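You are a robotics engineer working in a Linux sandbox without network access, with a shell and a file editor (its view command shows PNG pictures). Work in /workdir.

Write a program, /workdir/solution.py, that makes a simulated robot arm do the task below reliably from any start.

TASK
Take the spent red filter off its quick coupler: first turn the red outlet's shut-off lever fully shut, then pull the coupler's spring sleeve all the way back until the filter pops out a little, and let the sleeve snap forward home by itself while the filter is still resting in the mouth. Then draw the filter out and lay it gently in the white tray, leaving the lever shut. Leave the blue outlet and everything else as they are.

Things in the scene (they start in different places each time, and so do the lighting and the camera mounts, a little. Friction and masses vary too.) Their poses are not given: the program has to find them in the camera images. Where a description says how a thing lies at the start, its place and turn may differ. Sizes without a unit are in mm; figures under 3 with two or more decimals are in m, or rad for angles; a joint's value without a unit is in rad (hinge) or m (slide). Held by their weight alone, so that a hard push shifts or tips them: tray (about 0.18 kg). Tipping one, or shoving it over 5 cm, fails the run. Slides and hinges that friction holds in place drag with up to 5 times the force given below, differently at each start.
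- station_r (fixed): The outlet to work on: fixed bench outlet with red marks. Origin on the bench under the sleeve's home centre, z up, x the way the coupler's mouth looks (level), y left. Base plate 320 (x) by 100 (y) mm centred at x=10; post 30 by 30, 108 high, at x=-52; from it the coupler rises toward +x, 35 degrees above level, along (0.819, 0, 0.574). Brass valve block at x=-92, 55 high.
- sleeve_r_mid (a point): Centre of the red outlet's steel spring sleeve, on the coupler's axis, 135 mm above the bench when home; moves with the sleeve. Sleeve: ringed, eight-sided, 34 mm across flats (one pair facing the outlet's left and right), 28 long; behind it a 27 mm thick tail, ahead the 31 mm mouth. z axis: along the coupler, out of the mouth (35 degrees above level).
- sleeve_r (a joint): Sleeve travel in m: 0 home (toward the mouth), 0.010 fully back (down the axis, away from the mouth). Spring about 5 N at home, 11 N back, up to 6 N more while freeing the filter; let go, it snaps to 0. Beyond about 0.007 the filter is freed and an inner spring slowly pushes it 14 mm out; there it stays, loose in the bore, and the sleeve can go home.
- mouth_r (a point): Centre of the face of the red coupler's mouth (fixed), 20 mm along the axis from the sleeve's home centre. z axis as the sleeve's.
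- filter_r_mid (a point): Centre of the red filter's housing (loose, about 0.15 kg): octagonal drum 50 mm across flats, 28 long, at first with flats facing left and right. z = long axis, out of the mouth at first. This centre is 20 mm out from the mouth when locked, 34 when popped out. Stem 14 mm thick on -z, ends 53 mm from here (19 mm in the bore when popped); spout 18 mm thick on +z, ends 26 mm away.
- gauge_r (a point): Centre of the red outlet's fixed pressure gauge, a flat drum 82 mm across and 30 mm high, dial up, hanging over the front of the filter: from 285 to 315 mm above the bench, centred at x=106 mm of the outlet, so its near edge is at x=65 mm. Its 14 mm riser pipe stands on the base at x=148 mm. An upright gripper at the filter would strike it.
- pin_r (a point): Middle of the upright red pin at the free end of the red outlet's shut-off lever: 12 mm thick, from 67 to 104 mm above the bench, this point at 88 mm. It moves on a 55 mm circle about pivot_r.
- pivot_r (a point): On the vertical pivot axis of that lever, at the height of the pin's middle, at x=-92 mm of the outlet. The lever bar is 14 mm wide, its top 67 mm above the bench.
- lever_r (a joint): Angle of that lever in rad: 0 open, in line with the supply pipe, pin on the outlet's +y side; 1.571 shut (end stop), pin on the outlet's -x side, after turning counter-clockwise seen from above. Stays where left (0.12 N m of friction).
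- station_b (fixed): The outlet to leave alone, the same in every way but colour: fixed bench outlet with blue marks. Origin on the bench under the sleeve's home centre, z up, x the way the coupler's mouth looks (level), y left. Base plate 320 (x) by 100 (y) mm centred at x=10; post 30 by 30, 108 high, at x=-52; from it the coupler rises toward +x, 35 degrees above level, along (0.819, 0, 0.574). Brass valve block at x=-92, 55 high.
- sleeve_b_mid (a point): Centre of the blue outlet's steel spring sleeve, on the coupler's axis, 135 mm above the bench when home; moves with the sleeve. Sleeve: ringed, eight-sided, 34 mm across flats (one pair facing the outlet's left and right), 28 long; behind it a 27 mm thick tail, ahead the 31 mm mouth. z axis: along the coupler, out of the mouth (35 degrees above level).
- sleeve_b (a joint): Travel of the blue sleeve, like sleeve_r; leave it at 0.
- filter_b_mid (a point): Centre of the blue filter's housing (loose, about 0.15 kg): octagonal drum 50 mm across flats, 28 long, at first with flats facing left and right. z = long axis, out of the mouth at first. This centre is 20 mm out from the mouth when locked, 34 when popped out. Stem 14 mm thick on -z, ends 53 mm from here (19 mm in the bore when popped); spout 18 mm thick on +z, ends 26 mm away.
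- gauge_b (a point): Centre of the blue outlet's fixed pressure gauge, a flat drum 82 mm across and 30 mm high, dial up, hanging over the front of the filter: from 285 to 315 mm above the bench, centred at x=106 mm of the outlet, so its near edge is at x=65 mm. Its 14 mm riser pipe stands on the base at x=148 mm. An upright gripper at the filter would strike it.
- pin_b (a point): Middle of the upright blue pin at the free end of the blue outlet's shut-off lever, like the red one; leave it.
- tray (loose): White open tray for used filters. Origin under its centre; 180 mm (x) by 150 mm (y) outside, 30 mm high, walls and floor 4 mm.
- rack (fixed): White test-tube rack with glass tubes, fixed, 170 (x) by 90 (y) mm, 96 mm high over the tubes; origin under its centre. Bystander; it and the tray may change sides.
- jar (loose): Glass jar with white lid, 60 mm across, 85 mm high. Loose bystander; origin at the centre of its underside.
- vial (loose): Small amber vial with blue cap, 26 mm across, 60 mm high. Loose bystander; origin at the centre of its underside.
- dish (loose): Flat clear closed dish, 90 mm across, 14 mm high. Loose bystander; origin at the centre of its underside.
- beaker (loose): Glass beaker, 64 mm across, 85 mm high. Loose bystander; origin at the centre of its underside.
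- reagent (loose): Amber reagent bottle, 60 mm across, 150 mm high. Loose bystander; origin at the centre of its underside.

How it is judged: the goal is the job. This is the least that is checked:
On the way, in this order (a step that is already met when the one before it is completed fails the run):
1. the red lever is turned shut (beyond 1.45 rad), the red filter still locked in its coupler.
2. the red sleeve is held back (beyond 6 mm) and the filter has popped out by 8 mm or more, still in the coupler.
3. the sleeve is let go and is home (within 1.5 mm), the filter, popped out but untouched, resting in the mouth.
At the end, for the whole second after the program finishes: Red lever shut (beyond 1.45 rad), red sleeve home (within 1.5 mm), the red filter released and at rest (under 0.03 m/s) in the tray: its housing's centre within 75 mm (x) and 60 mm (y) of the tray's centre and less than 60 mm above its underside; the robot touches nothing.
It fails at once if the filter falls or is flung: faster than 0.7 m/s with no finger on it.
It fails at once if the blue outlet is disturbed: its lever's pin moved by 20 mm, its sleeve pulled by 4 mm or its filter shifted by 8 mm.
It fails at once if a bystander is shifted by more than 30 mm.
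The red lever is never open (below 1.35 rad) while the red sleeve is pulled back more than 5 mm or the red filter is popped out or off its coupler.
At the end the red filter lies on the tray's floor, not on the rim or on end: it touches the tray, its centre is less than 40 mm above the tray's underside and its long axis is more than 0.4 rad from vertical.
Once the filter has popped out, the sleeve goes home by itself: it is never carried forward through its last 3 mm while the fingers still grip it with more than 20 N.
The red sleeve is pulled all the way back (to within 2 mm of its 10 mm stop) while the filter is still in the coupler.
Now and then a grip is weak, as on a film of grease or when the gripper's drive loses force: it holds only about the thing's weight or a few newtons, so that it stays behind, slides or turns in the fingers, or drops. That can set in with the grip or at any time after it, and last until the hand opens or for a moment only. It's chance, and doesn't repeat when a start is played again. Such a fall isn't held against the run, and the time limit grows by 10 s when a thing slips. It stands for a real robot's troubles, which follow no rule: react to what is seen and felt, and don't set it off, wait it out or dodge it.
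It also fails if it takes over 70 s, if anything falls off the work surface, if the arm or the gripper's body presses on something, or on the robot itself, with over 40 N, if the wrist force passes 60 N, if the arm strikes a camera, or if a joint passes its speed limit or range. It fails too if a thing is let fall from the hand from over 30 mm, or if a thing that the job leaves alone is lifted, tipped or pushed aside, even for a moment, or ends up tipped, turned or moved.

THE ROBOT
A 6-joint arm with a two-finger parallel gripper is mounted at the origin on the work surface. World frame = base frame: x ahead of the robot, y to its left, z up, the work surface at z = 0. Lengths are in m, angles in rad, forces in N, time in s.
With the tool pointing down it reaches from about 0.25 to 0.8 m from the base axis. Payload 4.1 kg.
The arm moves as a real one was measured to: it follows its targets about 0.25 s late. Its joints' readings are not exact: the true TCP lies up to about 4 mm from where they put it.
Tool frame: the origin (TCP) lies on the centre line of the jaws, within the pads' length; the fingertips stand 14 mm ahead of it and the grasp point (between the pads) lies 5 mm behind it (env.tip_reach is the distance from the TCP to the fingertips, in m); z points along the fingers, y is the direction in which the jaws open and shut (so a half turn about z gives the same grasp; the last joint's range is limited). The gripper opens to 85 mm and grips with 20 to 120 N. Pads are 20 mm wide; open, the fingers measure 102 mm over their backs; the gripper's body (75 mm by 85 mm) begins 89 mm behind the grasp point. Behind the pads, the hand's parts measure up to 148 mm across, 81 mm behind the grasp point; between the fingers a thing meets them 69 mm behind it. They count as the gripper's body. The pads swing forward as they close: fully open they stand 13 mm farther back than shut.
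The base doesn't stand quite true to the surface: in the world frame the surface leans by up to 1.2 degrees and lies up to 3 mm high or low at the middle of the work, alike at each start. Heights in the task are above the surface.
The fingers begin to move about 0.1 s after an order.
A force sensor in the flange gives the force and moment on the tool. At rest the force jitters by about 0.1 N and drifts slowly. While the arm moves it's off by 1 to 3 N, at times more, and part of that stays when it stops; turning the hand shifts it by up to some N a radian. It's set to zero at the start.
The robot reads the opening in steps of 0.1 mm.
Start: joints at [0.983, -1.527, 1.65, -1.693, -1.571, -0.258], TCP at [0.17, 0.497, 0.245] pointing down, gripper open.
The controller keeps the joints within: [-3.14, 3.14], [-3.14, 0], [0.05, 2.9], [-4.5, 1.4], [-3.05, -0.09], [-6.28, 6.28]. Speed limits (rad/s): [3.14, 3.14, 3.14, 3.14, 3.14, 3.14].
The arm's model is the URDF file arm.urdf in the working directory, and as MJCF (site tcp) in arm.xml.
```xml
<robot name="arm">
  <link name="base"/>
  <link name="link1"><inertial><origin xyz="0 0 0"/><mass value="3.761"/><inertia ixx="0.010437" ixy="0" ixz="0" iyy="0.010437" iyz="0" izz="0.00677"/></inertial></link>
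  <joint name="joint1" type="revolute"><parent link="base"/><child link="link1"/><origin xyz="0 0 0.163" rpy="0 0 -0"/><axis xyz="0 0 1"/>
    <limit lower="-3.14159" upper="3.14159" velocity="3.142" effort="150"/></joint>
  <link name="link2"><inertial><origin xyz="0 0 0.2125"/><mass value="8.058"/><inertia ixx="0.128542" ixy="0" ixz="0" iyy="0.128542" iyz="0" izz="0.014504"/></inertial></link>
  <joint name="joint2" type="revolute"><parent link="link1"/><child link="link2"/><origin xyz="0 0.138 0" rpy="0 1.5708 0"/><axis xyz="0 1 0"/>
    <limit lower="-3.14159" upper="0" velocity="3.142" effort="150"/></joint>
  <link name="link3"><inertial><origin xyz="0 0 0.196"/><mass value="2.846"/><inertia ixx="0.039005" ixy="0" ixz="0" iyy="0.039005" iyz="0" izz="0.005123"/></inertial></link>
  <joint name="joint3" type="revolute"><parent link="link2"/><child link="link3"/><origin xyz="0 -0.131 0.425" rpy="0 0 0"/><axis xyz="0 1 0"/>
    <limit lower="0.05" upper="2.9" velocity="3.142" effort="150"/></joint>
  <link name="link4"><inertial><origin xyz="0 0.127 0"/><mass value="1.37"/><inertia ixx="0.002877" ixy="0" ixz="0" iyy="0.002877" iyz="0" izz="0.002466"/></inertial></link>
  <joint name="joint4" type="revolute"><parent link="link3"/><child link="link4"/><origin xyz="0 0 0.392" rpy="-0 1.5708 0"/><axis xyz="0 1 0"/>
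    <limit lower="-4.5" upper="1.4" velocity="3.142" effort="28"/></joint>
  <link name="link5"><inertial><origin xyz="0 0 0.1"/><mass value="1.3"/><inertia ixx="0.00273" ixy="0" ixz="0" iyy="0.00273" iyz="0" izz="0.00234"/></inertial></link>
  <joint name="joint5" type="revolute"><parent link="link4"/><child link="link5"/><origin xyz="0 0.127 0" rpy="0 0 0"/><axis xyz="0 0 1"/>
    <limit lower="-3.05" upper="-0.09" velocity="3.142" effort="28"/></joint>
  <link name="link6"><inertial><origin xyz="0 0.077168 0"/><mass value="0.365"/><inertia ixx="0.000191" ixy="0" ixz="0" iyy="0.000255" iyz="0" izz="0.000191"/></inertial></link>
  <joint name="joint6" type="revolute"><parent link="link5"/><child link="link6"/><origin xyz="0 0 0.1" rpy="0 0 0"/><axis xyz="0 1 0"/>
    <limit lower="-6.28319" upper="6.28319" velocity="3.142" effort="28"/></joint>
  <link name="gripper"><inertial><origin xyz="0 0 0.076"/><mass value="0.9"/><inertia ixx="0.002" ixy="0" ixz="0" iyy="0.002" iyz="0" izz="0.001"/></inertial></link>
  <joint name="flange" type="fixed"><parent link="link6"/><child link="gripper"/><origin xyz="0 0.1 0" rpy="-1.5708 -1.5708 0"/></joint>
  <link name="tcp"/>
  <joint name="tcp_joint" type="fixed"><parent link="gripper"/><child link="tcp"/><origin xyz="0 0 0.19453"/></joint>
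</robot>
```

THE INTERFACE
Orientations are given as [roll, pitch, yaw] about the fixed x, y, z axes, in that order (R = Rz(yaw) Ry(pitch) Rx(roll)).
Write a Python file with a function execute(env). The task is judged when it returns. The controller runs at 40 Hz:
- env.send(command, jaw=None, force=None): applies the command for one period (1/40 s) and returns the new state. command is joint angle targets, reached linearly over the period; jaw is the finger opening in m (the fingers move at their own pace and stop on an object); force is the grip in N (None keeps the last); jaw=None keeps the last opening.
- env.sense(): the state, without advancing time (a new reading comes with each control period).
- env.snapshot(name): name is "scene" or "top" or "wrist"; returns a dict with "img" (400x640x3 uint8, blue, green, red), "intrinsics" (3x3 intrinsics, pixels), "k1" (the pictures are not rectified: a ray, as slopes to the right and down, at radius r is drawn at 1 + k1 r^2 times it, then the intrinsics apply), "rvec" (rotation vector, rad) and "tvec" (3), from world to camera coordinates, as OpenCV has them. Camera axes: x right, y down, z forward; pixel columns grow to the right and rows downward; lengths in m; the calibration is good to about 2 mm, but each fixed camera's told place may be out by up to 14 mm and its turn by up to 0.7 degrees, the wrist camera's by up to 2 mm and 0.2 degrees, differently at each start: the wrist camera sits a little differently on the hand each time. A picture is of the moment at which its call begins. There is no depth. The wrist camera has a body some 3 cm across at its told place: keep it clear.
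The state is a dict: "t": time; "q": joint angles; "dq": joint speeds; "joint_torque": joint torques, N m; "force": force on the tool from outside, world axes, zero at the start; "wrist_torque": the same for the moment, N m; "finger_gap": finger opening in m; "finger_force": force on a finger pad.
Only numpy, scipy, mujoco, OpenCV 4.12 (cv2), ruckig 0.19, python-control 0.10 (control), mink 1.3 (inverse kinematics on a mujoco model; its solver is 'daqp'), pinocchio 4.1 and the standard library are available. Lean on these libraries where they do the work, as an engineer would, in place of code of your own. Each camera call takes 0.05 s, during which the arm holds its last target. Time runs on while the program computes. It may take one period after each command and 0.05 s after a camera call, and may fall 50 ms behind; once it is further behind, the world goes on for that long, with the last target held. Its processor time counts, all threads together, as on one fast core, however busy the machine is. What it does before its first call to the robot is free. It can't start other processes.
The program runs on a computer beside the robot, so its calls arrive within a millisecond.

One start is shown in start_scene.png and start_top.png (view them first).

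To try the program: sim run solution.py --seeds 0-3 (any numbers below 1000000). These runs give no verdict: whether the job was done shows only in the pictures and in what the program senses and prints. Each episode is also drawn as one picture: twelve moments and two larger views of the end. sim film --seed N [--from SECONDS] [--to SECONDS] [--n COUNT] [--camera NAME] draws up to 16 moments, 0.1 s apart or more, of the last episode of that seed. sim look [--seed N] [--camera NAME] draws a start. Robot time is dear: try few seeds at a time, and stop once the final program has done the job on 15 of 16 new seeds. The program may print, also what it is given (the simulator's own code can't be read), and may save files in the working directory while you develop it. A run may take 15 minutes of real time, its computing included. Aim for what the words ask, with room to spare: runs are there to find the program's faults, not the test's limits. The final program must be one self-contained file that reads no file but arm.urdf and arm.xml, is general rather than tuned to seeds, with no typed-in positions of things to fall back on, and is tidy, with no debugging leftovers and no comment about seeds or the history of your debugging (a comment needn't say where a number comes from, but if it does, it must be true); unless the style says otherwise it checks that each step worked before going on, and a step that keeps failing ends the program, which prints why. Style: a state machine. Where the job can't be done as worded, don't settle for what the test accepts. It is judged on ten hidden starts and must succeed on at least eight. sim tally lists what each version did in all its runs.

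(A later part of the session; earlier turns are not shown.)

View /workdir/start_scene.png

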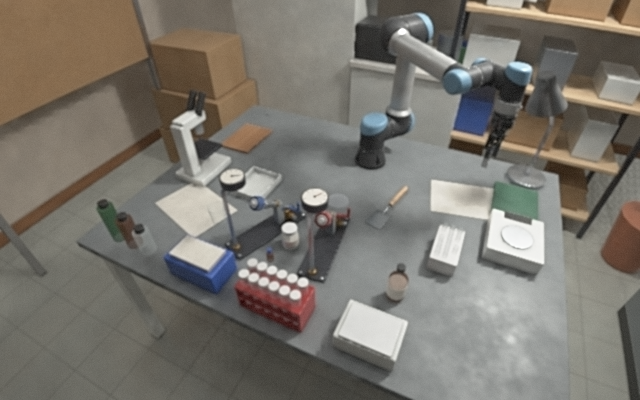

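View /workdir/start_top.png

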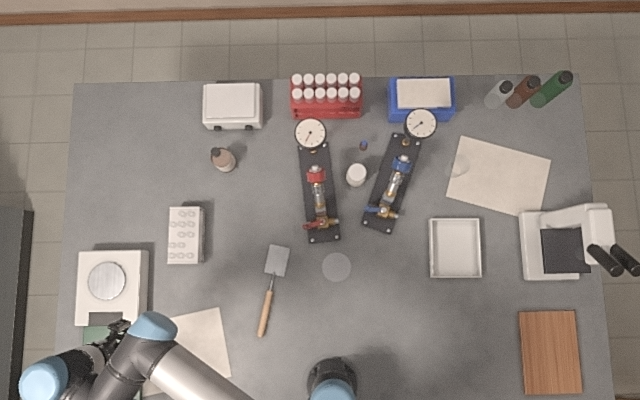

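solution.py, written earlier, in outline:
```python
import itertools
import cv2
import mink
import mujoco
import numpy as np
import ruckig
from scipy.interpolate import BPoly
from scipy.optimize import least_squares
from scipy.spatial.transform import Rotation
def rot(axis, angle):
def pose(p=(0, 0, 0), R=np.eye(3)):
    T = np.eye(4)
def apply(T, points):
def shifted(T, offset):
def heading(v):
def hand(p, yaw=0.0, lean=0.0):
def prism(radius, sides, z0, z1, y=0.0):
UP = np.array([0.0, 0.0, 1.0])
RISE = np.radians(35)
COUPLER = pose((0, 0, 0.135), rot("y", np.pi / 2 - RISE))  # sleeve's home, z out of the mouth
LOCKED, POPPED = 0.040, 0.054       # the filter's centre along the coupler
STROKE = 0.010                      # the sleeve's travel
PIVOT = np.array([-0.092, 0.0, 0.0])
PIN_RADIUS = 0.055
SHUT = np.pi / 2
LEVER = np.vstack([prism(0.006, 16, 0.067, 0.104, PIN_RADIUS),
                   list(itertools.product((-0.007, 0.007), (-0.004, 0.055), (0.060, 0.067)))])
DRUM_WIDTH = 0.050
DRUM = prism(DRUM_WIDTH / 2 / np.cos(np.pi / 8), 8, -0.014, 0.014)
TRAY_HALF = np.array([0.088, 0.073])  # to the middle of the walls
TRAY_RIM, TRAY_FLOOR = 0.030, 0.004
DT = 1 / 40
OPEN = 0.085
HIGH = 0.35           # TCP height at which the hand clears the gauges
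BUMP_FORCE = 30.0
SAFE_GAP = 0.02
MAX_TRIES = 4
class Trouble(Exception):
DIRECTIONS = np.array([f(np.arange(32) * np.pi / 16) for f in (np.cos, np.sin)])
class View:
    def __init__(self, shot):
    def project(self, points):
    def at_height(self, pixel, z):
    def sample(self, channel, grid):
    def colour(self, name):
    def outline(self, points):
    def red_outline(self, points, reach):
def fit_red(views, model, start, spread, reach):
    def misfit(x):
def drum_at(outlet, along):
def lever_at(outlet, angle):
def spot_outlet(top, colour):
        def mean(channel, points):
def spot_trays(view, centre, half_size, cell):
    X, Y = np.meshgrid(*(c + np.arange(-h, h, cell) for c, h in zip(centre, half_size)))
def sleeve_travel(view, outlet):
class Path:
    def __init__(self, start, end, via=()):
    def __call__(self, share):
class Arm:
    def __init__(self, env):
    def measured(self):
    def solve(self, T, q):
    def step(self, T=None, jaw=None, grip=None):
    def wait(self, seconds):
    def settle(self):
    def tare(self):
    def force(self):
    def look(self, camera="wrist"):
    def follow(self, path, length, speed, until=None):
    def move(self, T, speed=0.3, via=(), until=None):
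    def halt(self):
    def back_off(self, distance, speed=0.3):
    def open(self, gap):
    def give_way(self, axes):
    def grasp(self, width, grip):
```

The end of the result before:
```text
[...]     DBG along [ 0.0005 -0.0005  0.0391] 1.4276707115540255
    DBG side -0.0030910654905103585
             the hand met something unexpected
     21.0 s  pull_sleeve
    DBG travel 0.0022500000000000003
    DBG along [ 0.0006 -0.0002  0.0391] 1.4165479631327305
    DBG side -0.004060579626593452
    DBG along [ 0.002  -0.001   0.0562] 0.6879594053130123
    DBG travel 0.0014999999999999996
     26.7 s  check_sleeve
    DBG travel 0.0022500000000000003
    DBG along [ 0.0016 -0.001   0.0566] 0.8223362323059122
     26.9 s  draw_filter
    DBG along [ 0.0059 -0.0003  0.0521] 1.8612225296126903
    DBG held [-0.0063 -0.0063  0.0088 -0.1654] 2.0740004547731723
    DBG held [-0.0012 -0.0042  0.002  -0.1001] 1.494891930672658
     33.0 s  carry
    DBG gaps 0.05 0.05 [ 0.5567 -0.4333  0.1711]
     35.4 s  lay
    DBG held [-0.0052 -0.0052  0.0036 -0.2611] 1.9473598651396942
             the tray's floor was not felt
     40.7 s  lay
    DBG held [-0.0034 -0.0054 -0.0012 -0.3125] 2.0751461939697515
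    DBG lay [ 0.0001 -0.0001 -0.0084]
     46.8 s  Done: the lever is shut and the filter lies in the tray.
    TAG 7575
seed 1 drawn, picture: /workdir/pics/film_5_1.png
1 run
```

```bash
cd /workdir; cat > show.py <<'E'
import sys,pickle,cv2,numpy as np,mujoco
import matplotlib;matplotlib.use('Agg');import matplotlib.pyplot as plt
from solution import *
D=pickle.load(open(f'd/r_{sys.argv[1]}.pk','rb'))
m=mujoco.MjModel.from_xml_path('arm.xml');d=mujoco.MjData(m)
def fk(q):
    d.qpos[:]=q;mujoco.mj_kinematics(m,d);x=d.site('tcp');return pose(x.xpos,x.xmat.reshape(3,3))
ims=[]
for n,st,c in D['shots']:
    im=c['img'].copy();cv2.putText(im,'%.1f'%st['t'],(5,25),0,.8,(0,255,0),2);ims.append(cv2.resize(im,(480,300),interpolation=cv2.INTER_AREA))
ims=ims[-28:]
while len(ims)%4: ims.append(ims[0]*0)
cv2.imwrite('m.png',np.vstack([np.hstack(ims[i:i+4]) for i in range(0,len(ims),4)]))
t0,t1=map(float,sys.argv[2:4]) if len(sys.argv)>2 else (0,99)
L=[l for l in D['log'] if t0<l[0]['t']<t1];t=[l[0]['t'] for l in L]
M=[fk(l[0]['q']) for l in L];C=[fk(l[1]) for l in L];Ci=np.linalg.inv(D['red']@COUPLER)
f,a=plt.subplots(4,1,figsize=(18,11),sharex=True)
a[0].plot(t,[T[:3,:3].T@l[0]['force'] for T,l in zip(M,L)]);a[0].legend('xyz')
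a[1].plot(t,[l[0]['finger_force'] for l in L],t,[l[0]['finger_gap']*1e3 for l in L])
a[2].plot(t,[apply(Ci,T[:3,3])*1e3 for T in M]);a[2].plot(t,[apply(Ci,T[:3,3])*1e3 for T in C],':');a[2].set_ylim(-20,20)
a[3].plot(t,[T[:3,:3].T@l[0]['wrist_torque'] for T,l in zip(M,L)])
for x in a:x.grid()
plt.tight_layout();plt.savefig('m2.png')
E
python3 show.py 7575 8 47
```

View /workdir/m.png

View /workdir/m2.png

View /workdir/pics/film_5_1.png

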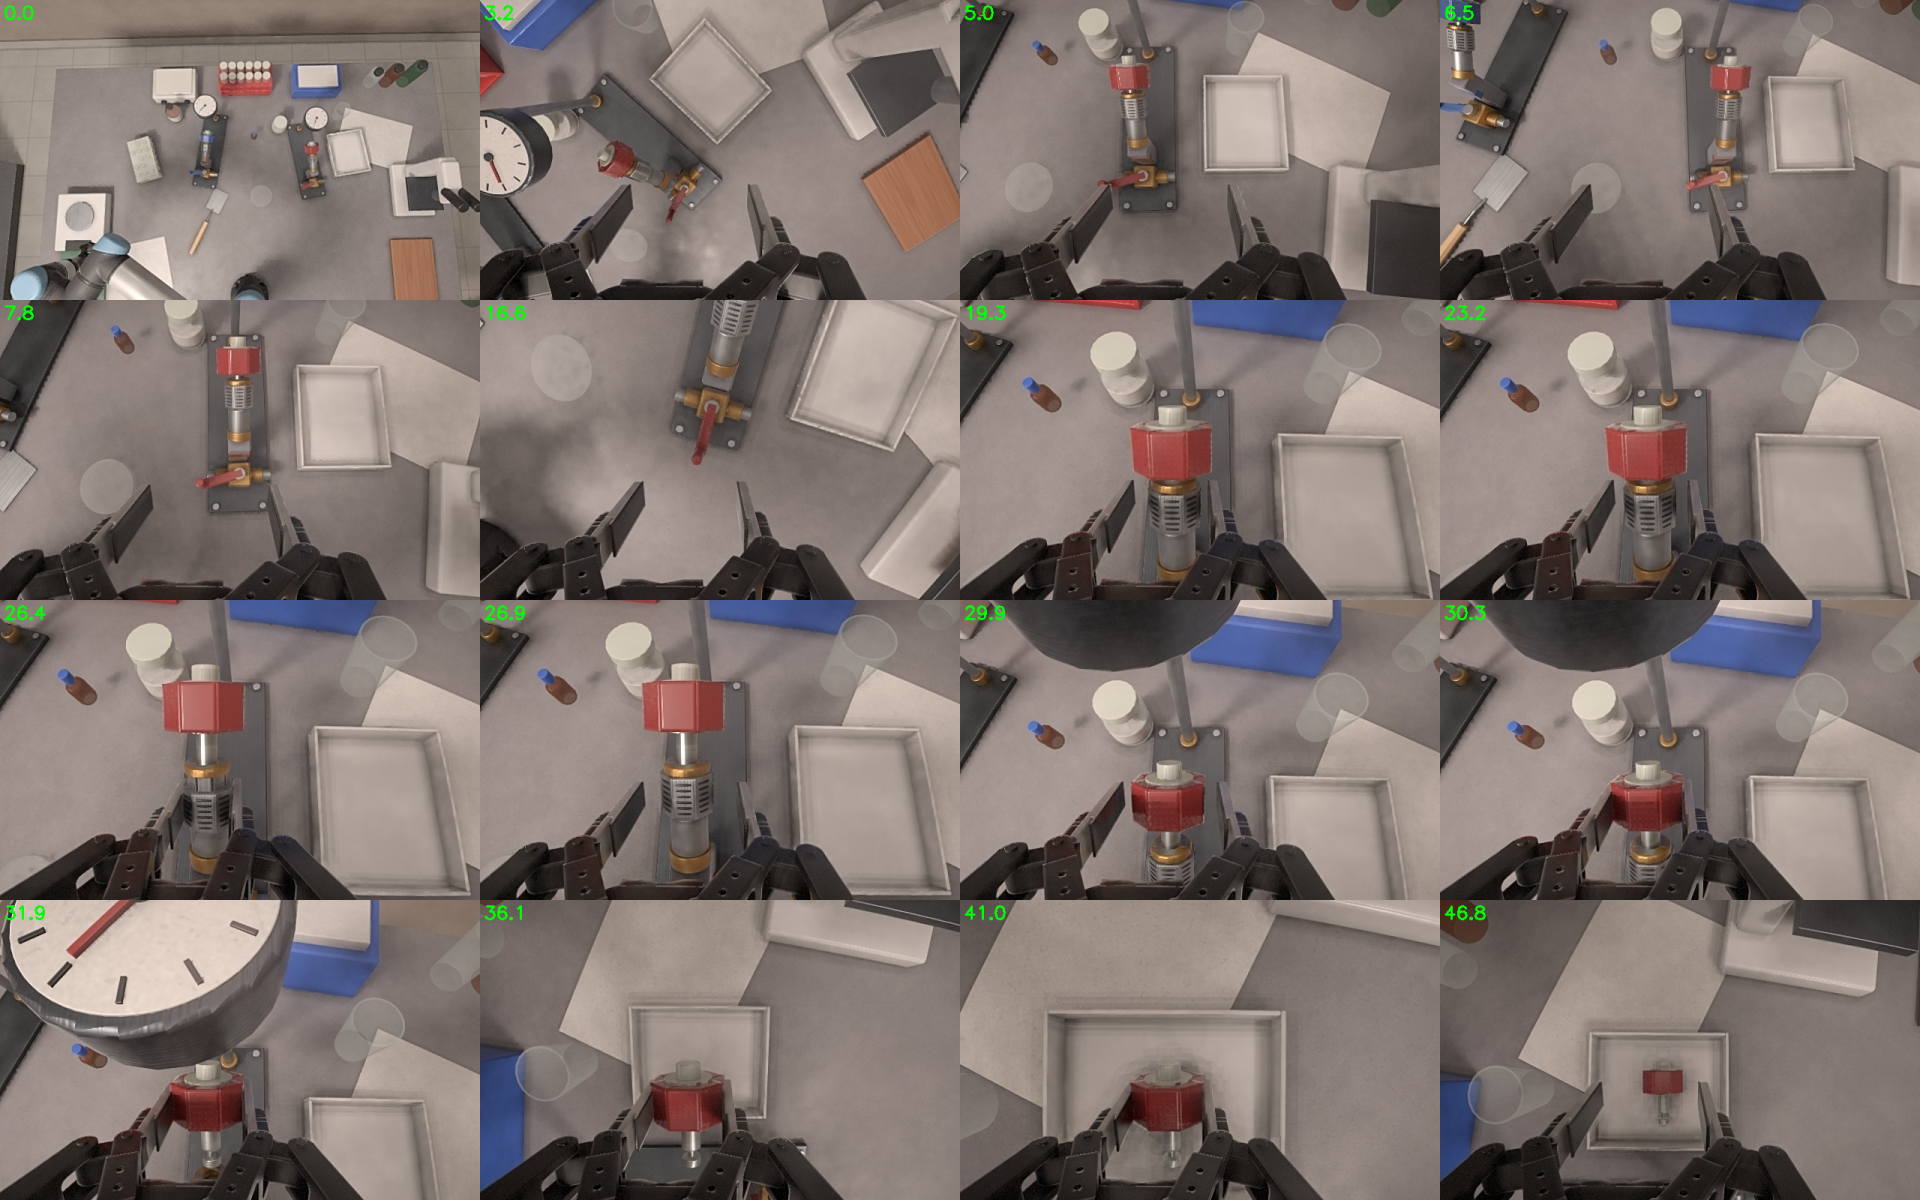

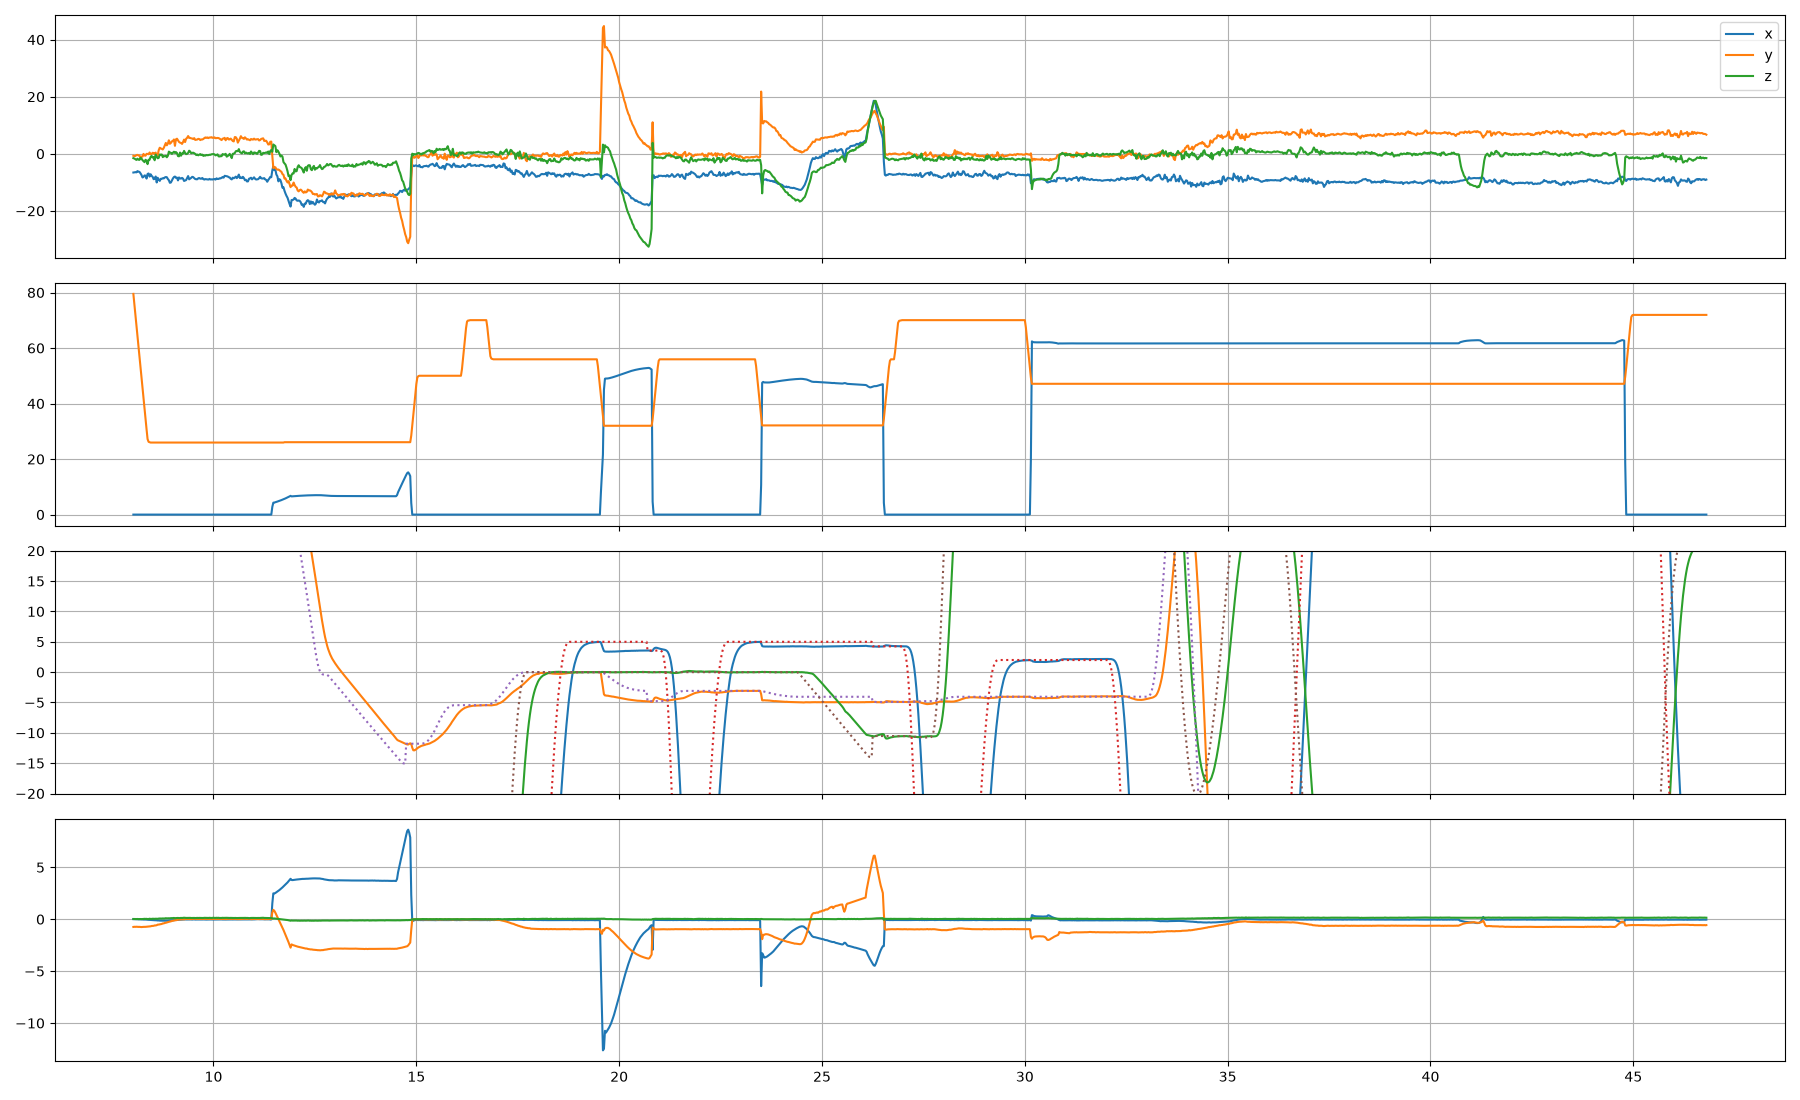

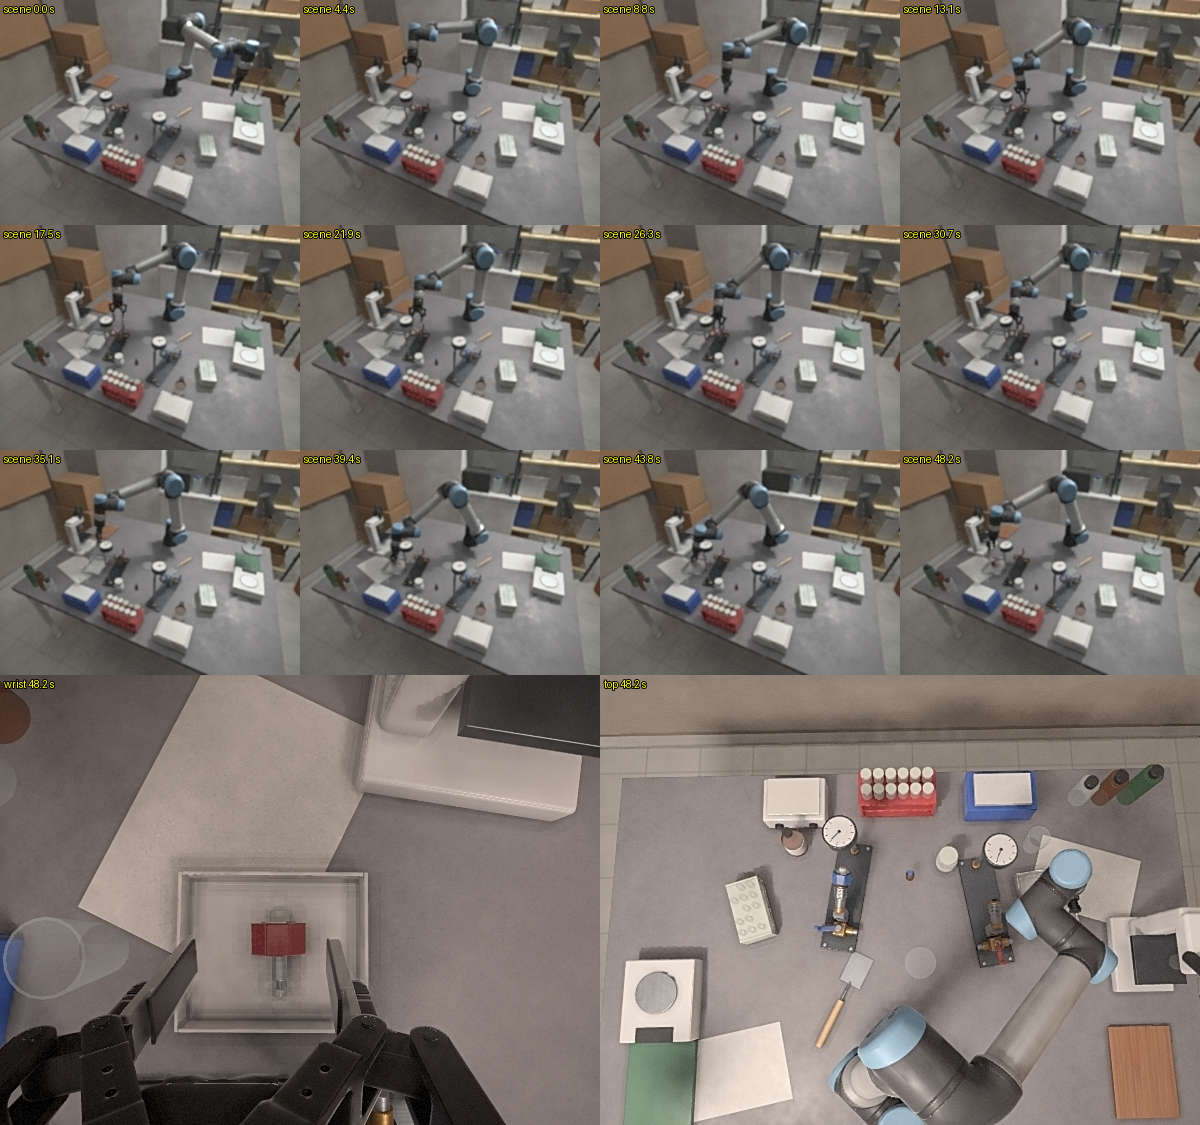

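```bash
cd /workdir; cat > dbg.py <<'E'
import pickle
from solution import *
np.set_printoptions(precision=4,suppress=True,linewidth=170)
D=pickle.load(open('d/r_7575.pk','rb'));V=[View(s[2]) for s in D['shots']];S=D['red']
def crop(v,P,parts,h=75,k=4):
    c=v.project(P).round().astype(int);a,s=v.colour('red')
    out=[]
    for im in (v.img,cv2.cvtColor(np.clip(a*2+30,0,255).astype(np.uint8),8)):
        im=cv2.resize(cv2.getRectSubPix(im,(2*h//4*3+1,2*h+1),tuple(map(float,c))),None,fx=k,fy=k,interpolation=cv2.INTER_CUBIC)
        for p in parts: cv2.polylines(im,[cv2.convexHull(((v.project(p)-c+(2*h//4*3/2,h))*k+k/2-.5).round().astype(np.int32))],True,(0,255,0))
        out.append(im)
    return np.vstack(out)
if __name__=='__main__':
    r=[crop(V[i],apply(S,(-.03,.02,.11)),[drum_at(S,LOCKED),lever_at(S,.2614)],100,3) for i in (2,3,4)]
    r+=[crop(V[5],apply(S,(-.11,0,.07)),[lever_at(S,SHUT)],100,3)]
    cv2.imwrite('m.png',np.hstack(r))
    r=[crop(V[i],apply(S@COUPLER,(0,0,a)),[drum_at(S,b)],100,3) for i,a,b in ((7,.02,LOCKED),(8,.02,POPPED),(10,.04,POPPED),(12,.07,POPPED+.03))]
    cv2.imwrite('m2.png',np.hstack(r))
E
python3 dbg.py
```

View /workdir/m.png

View /workdir/m2.png

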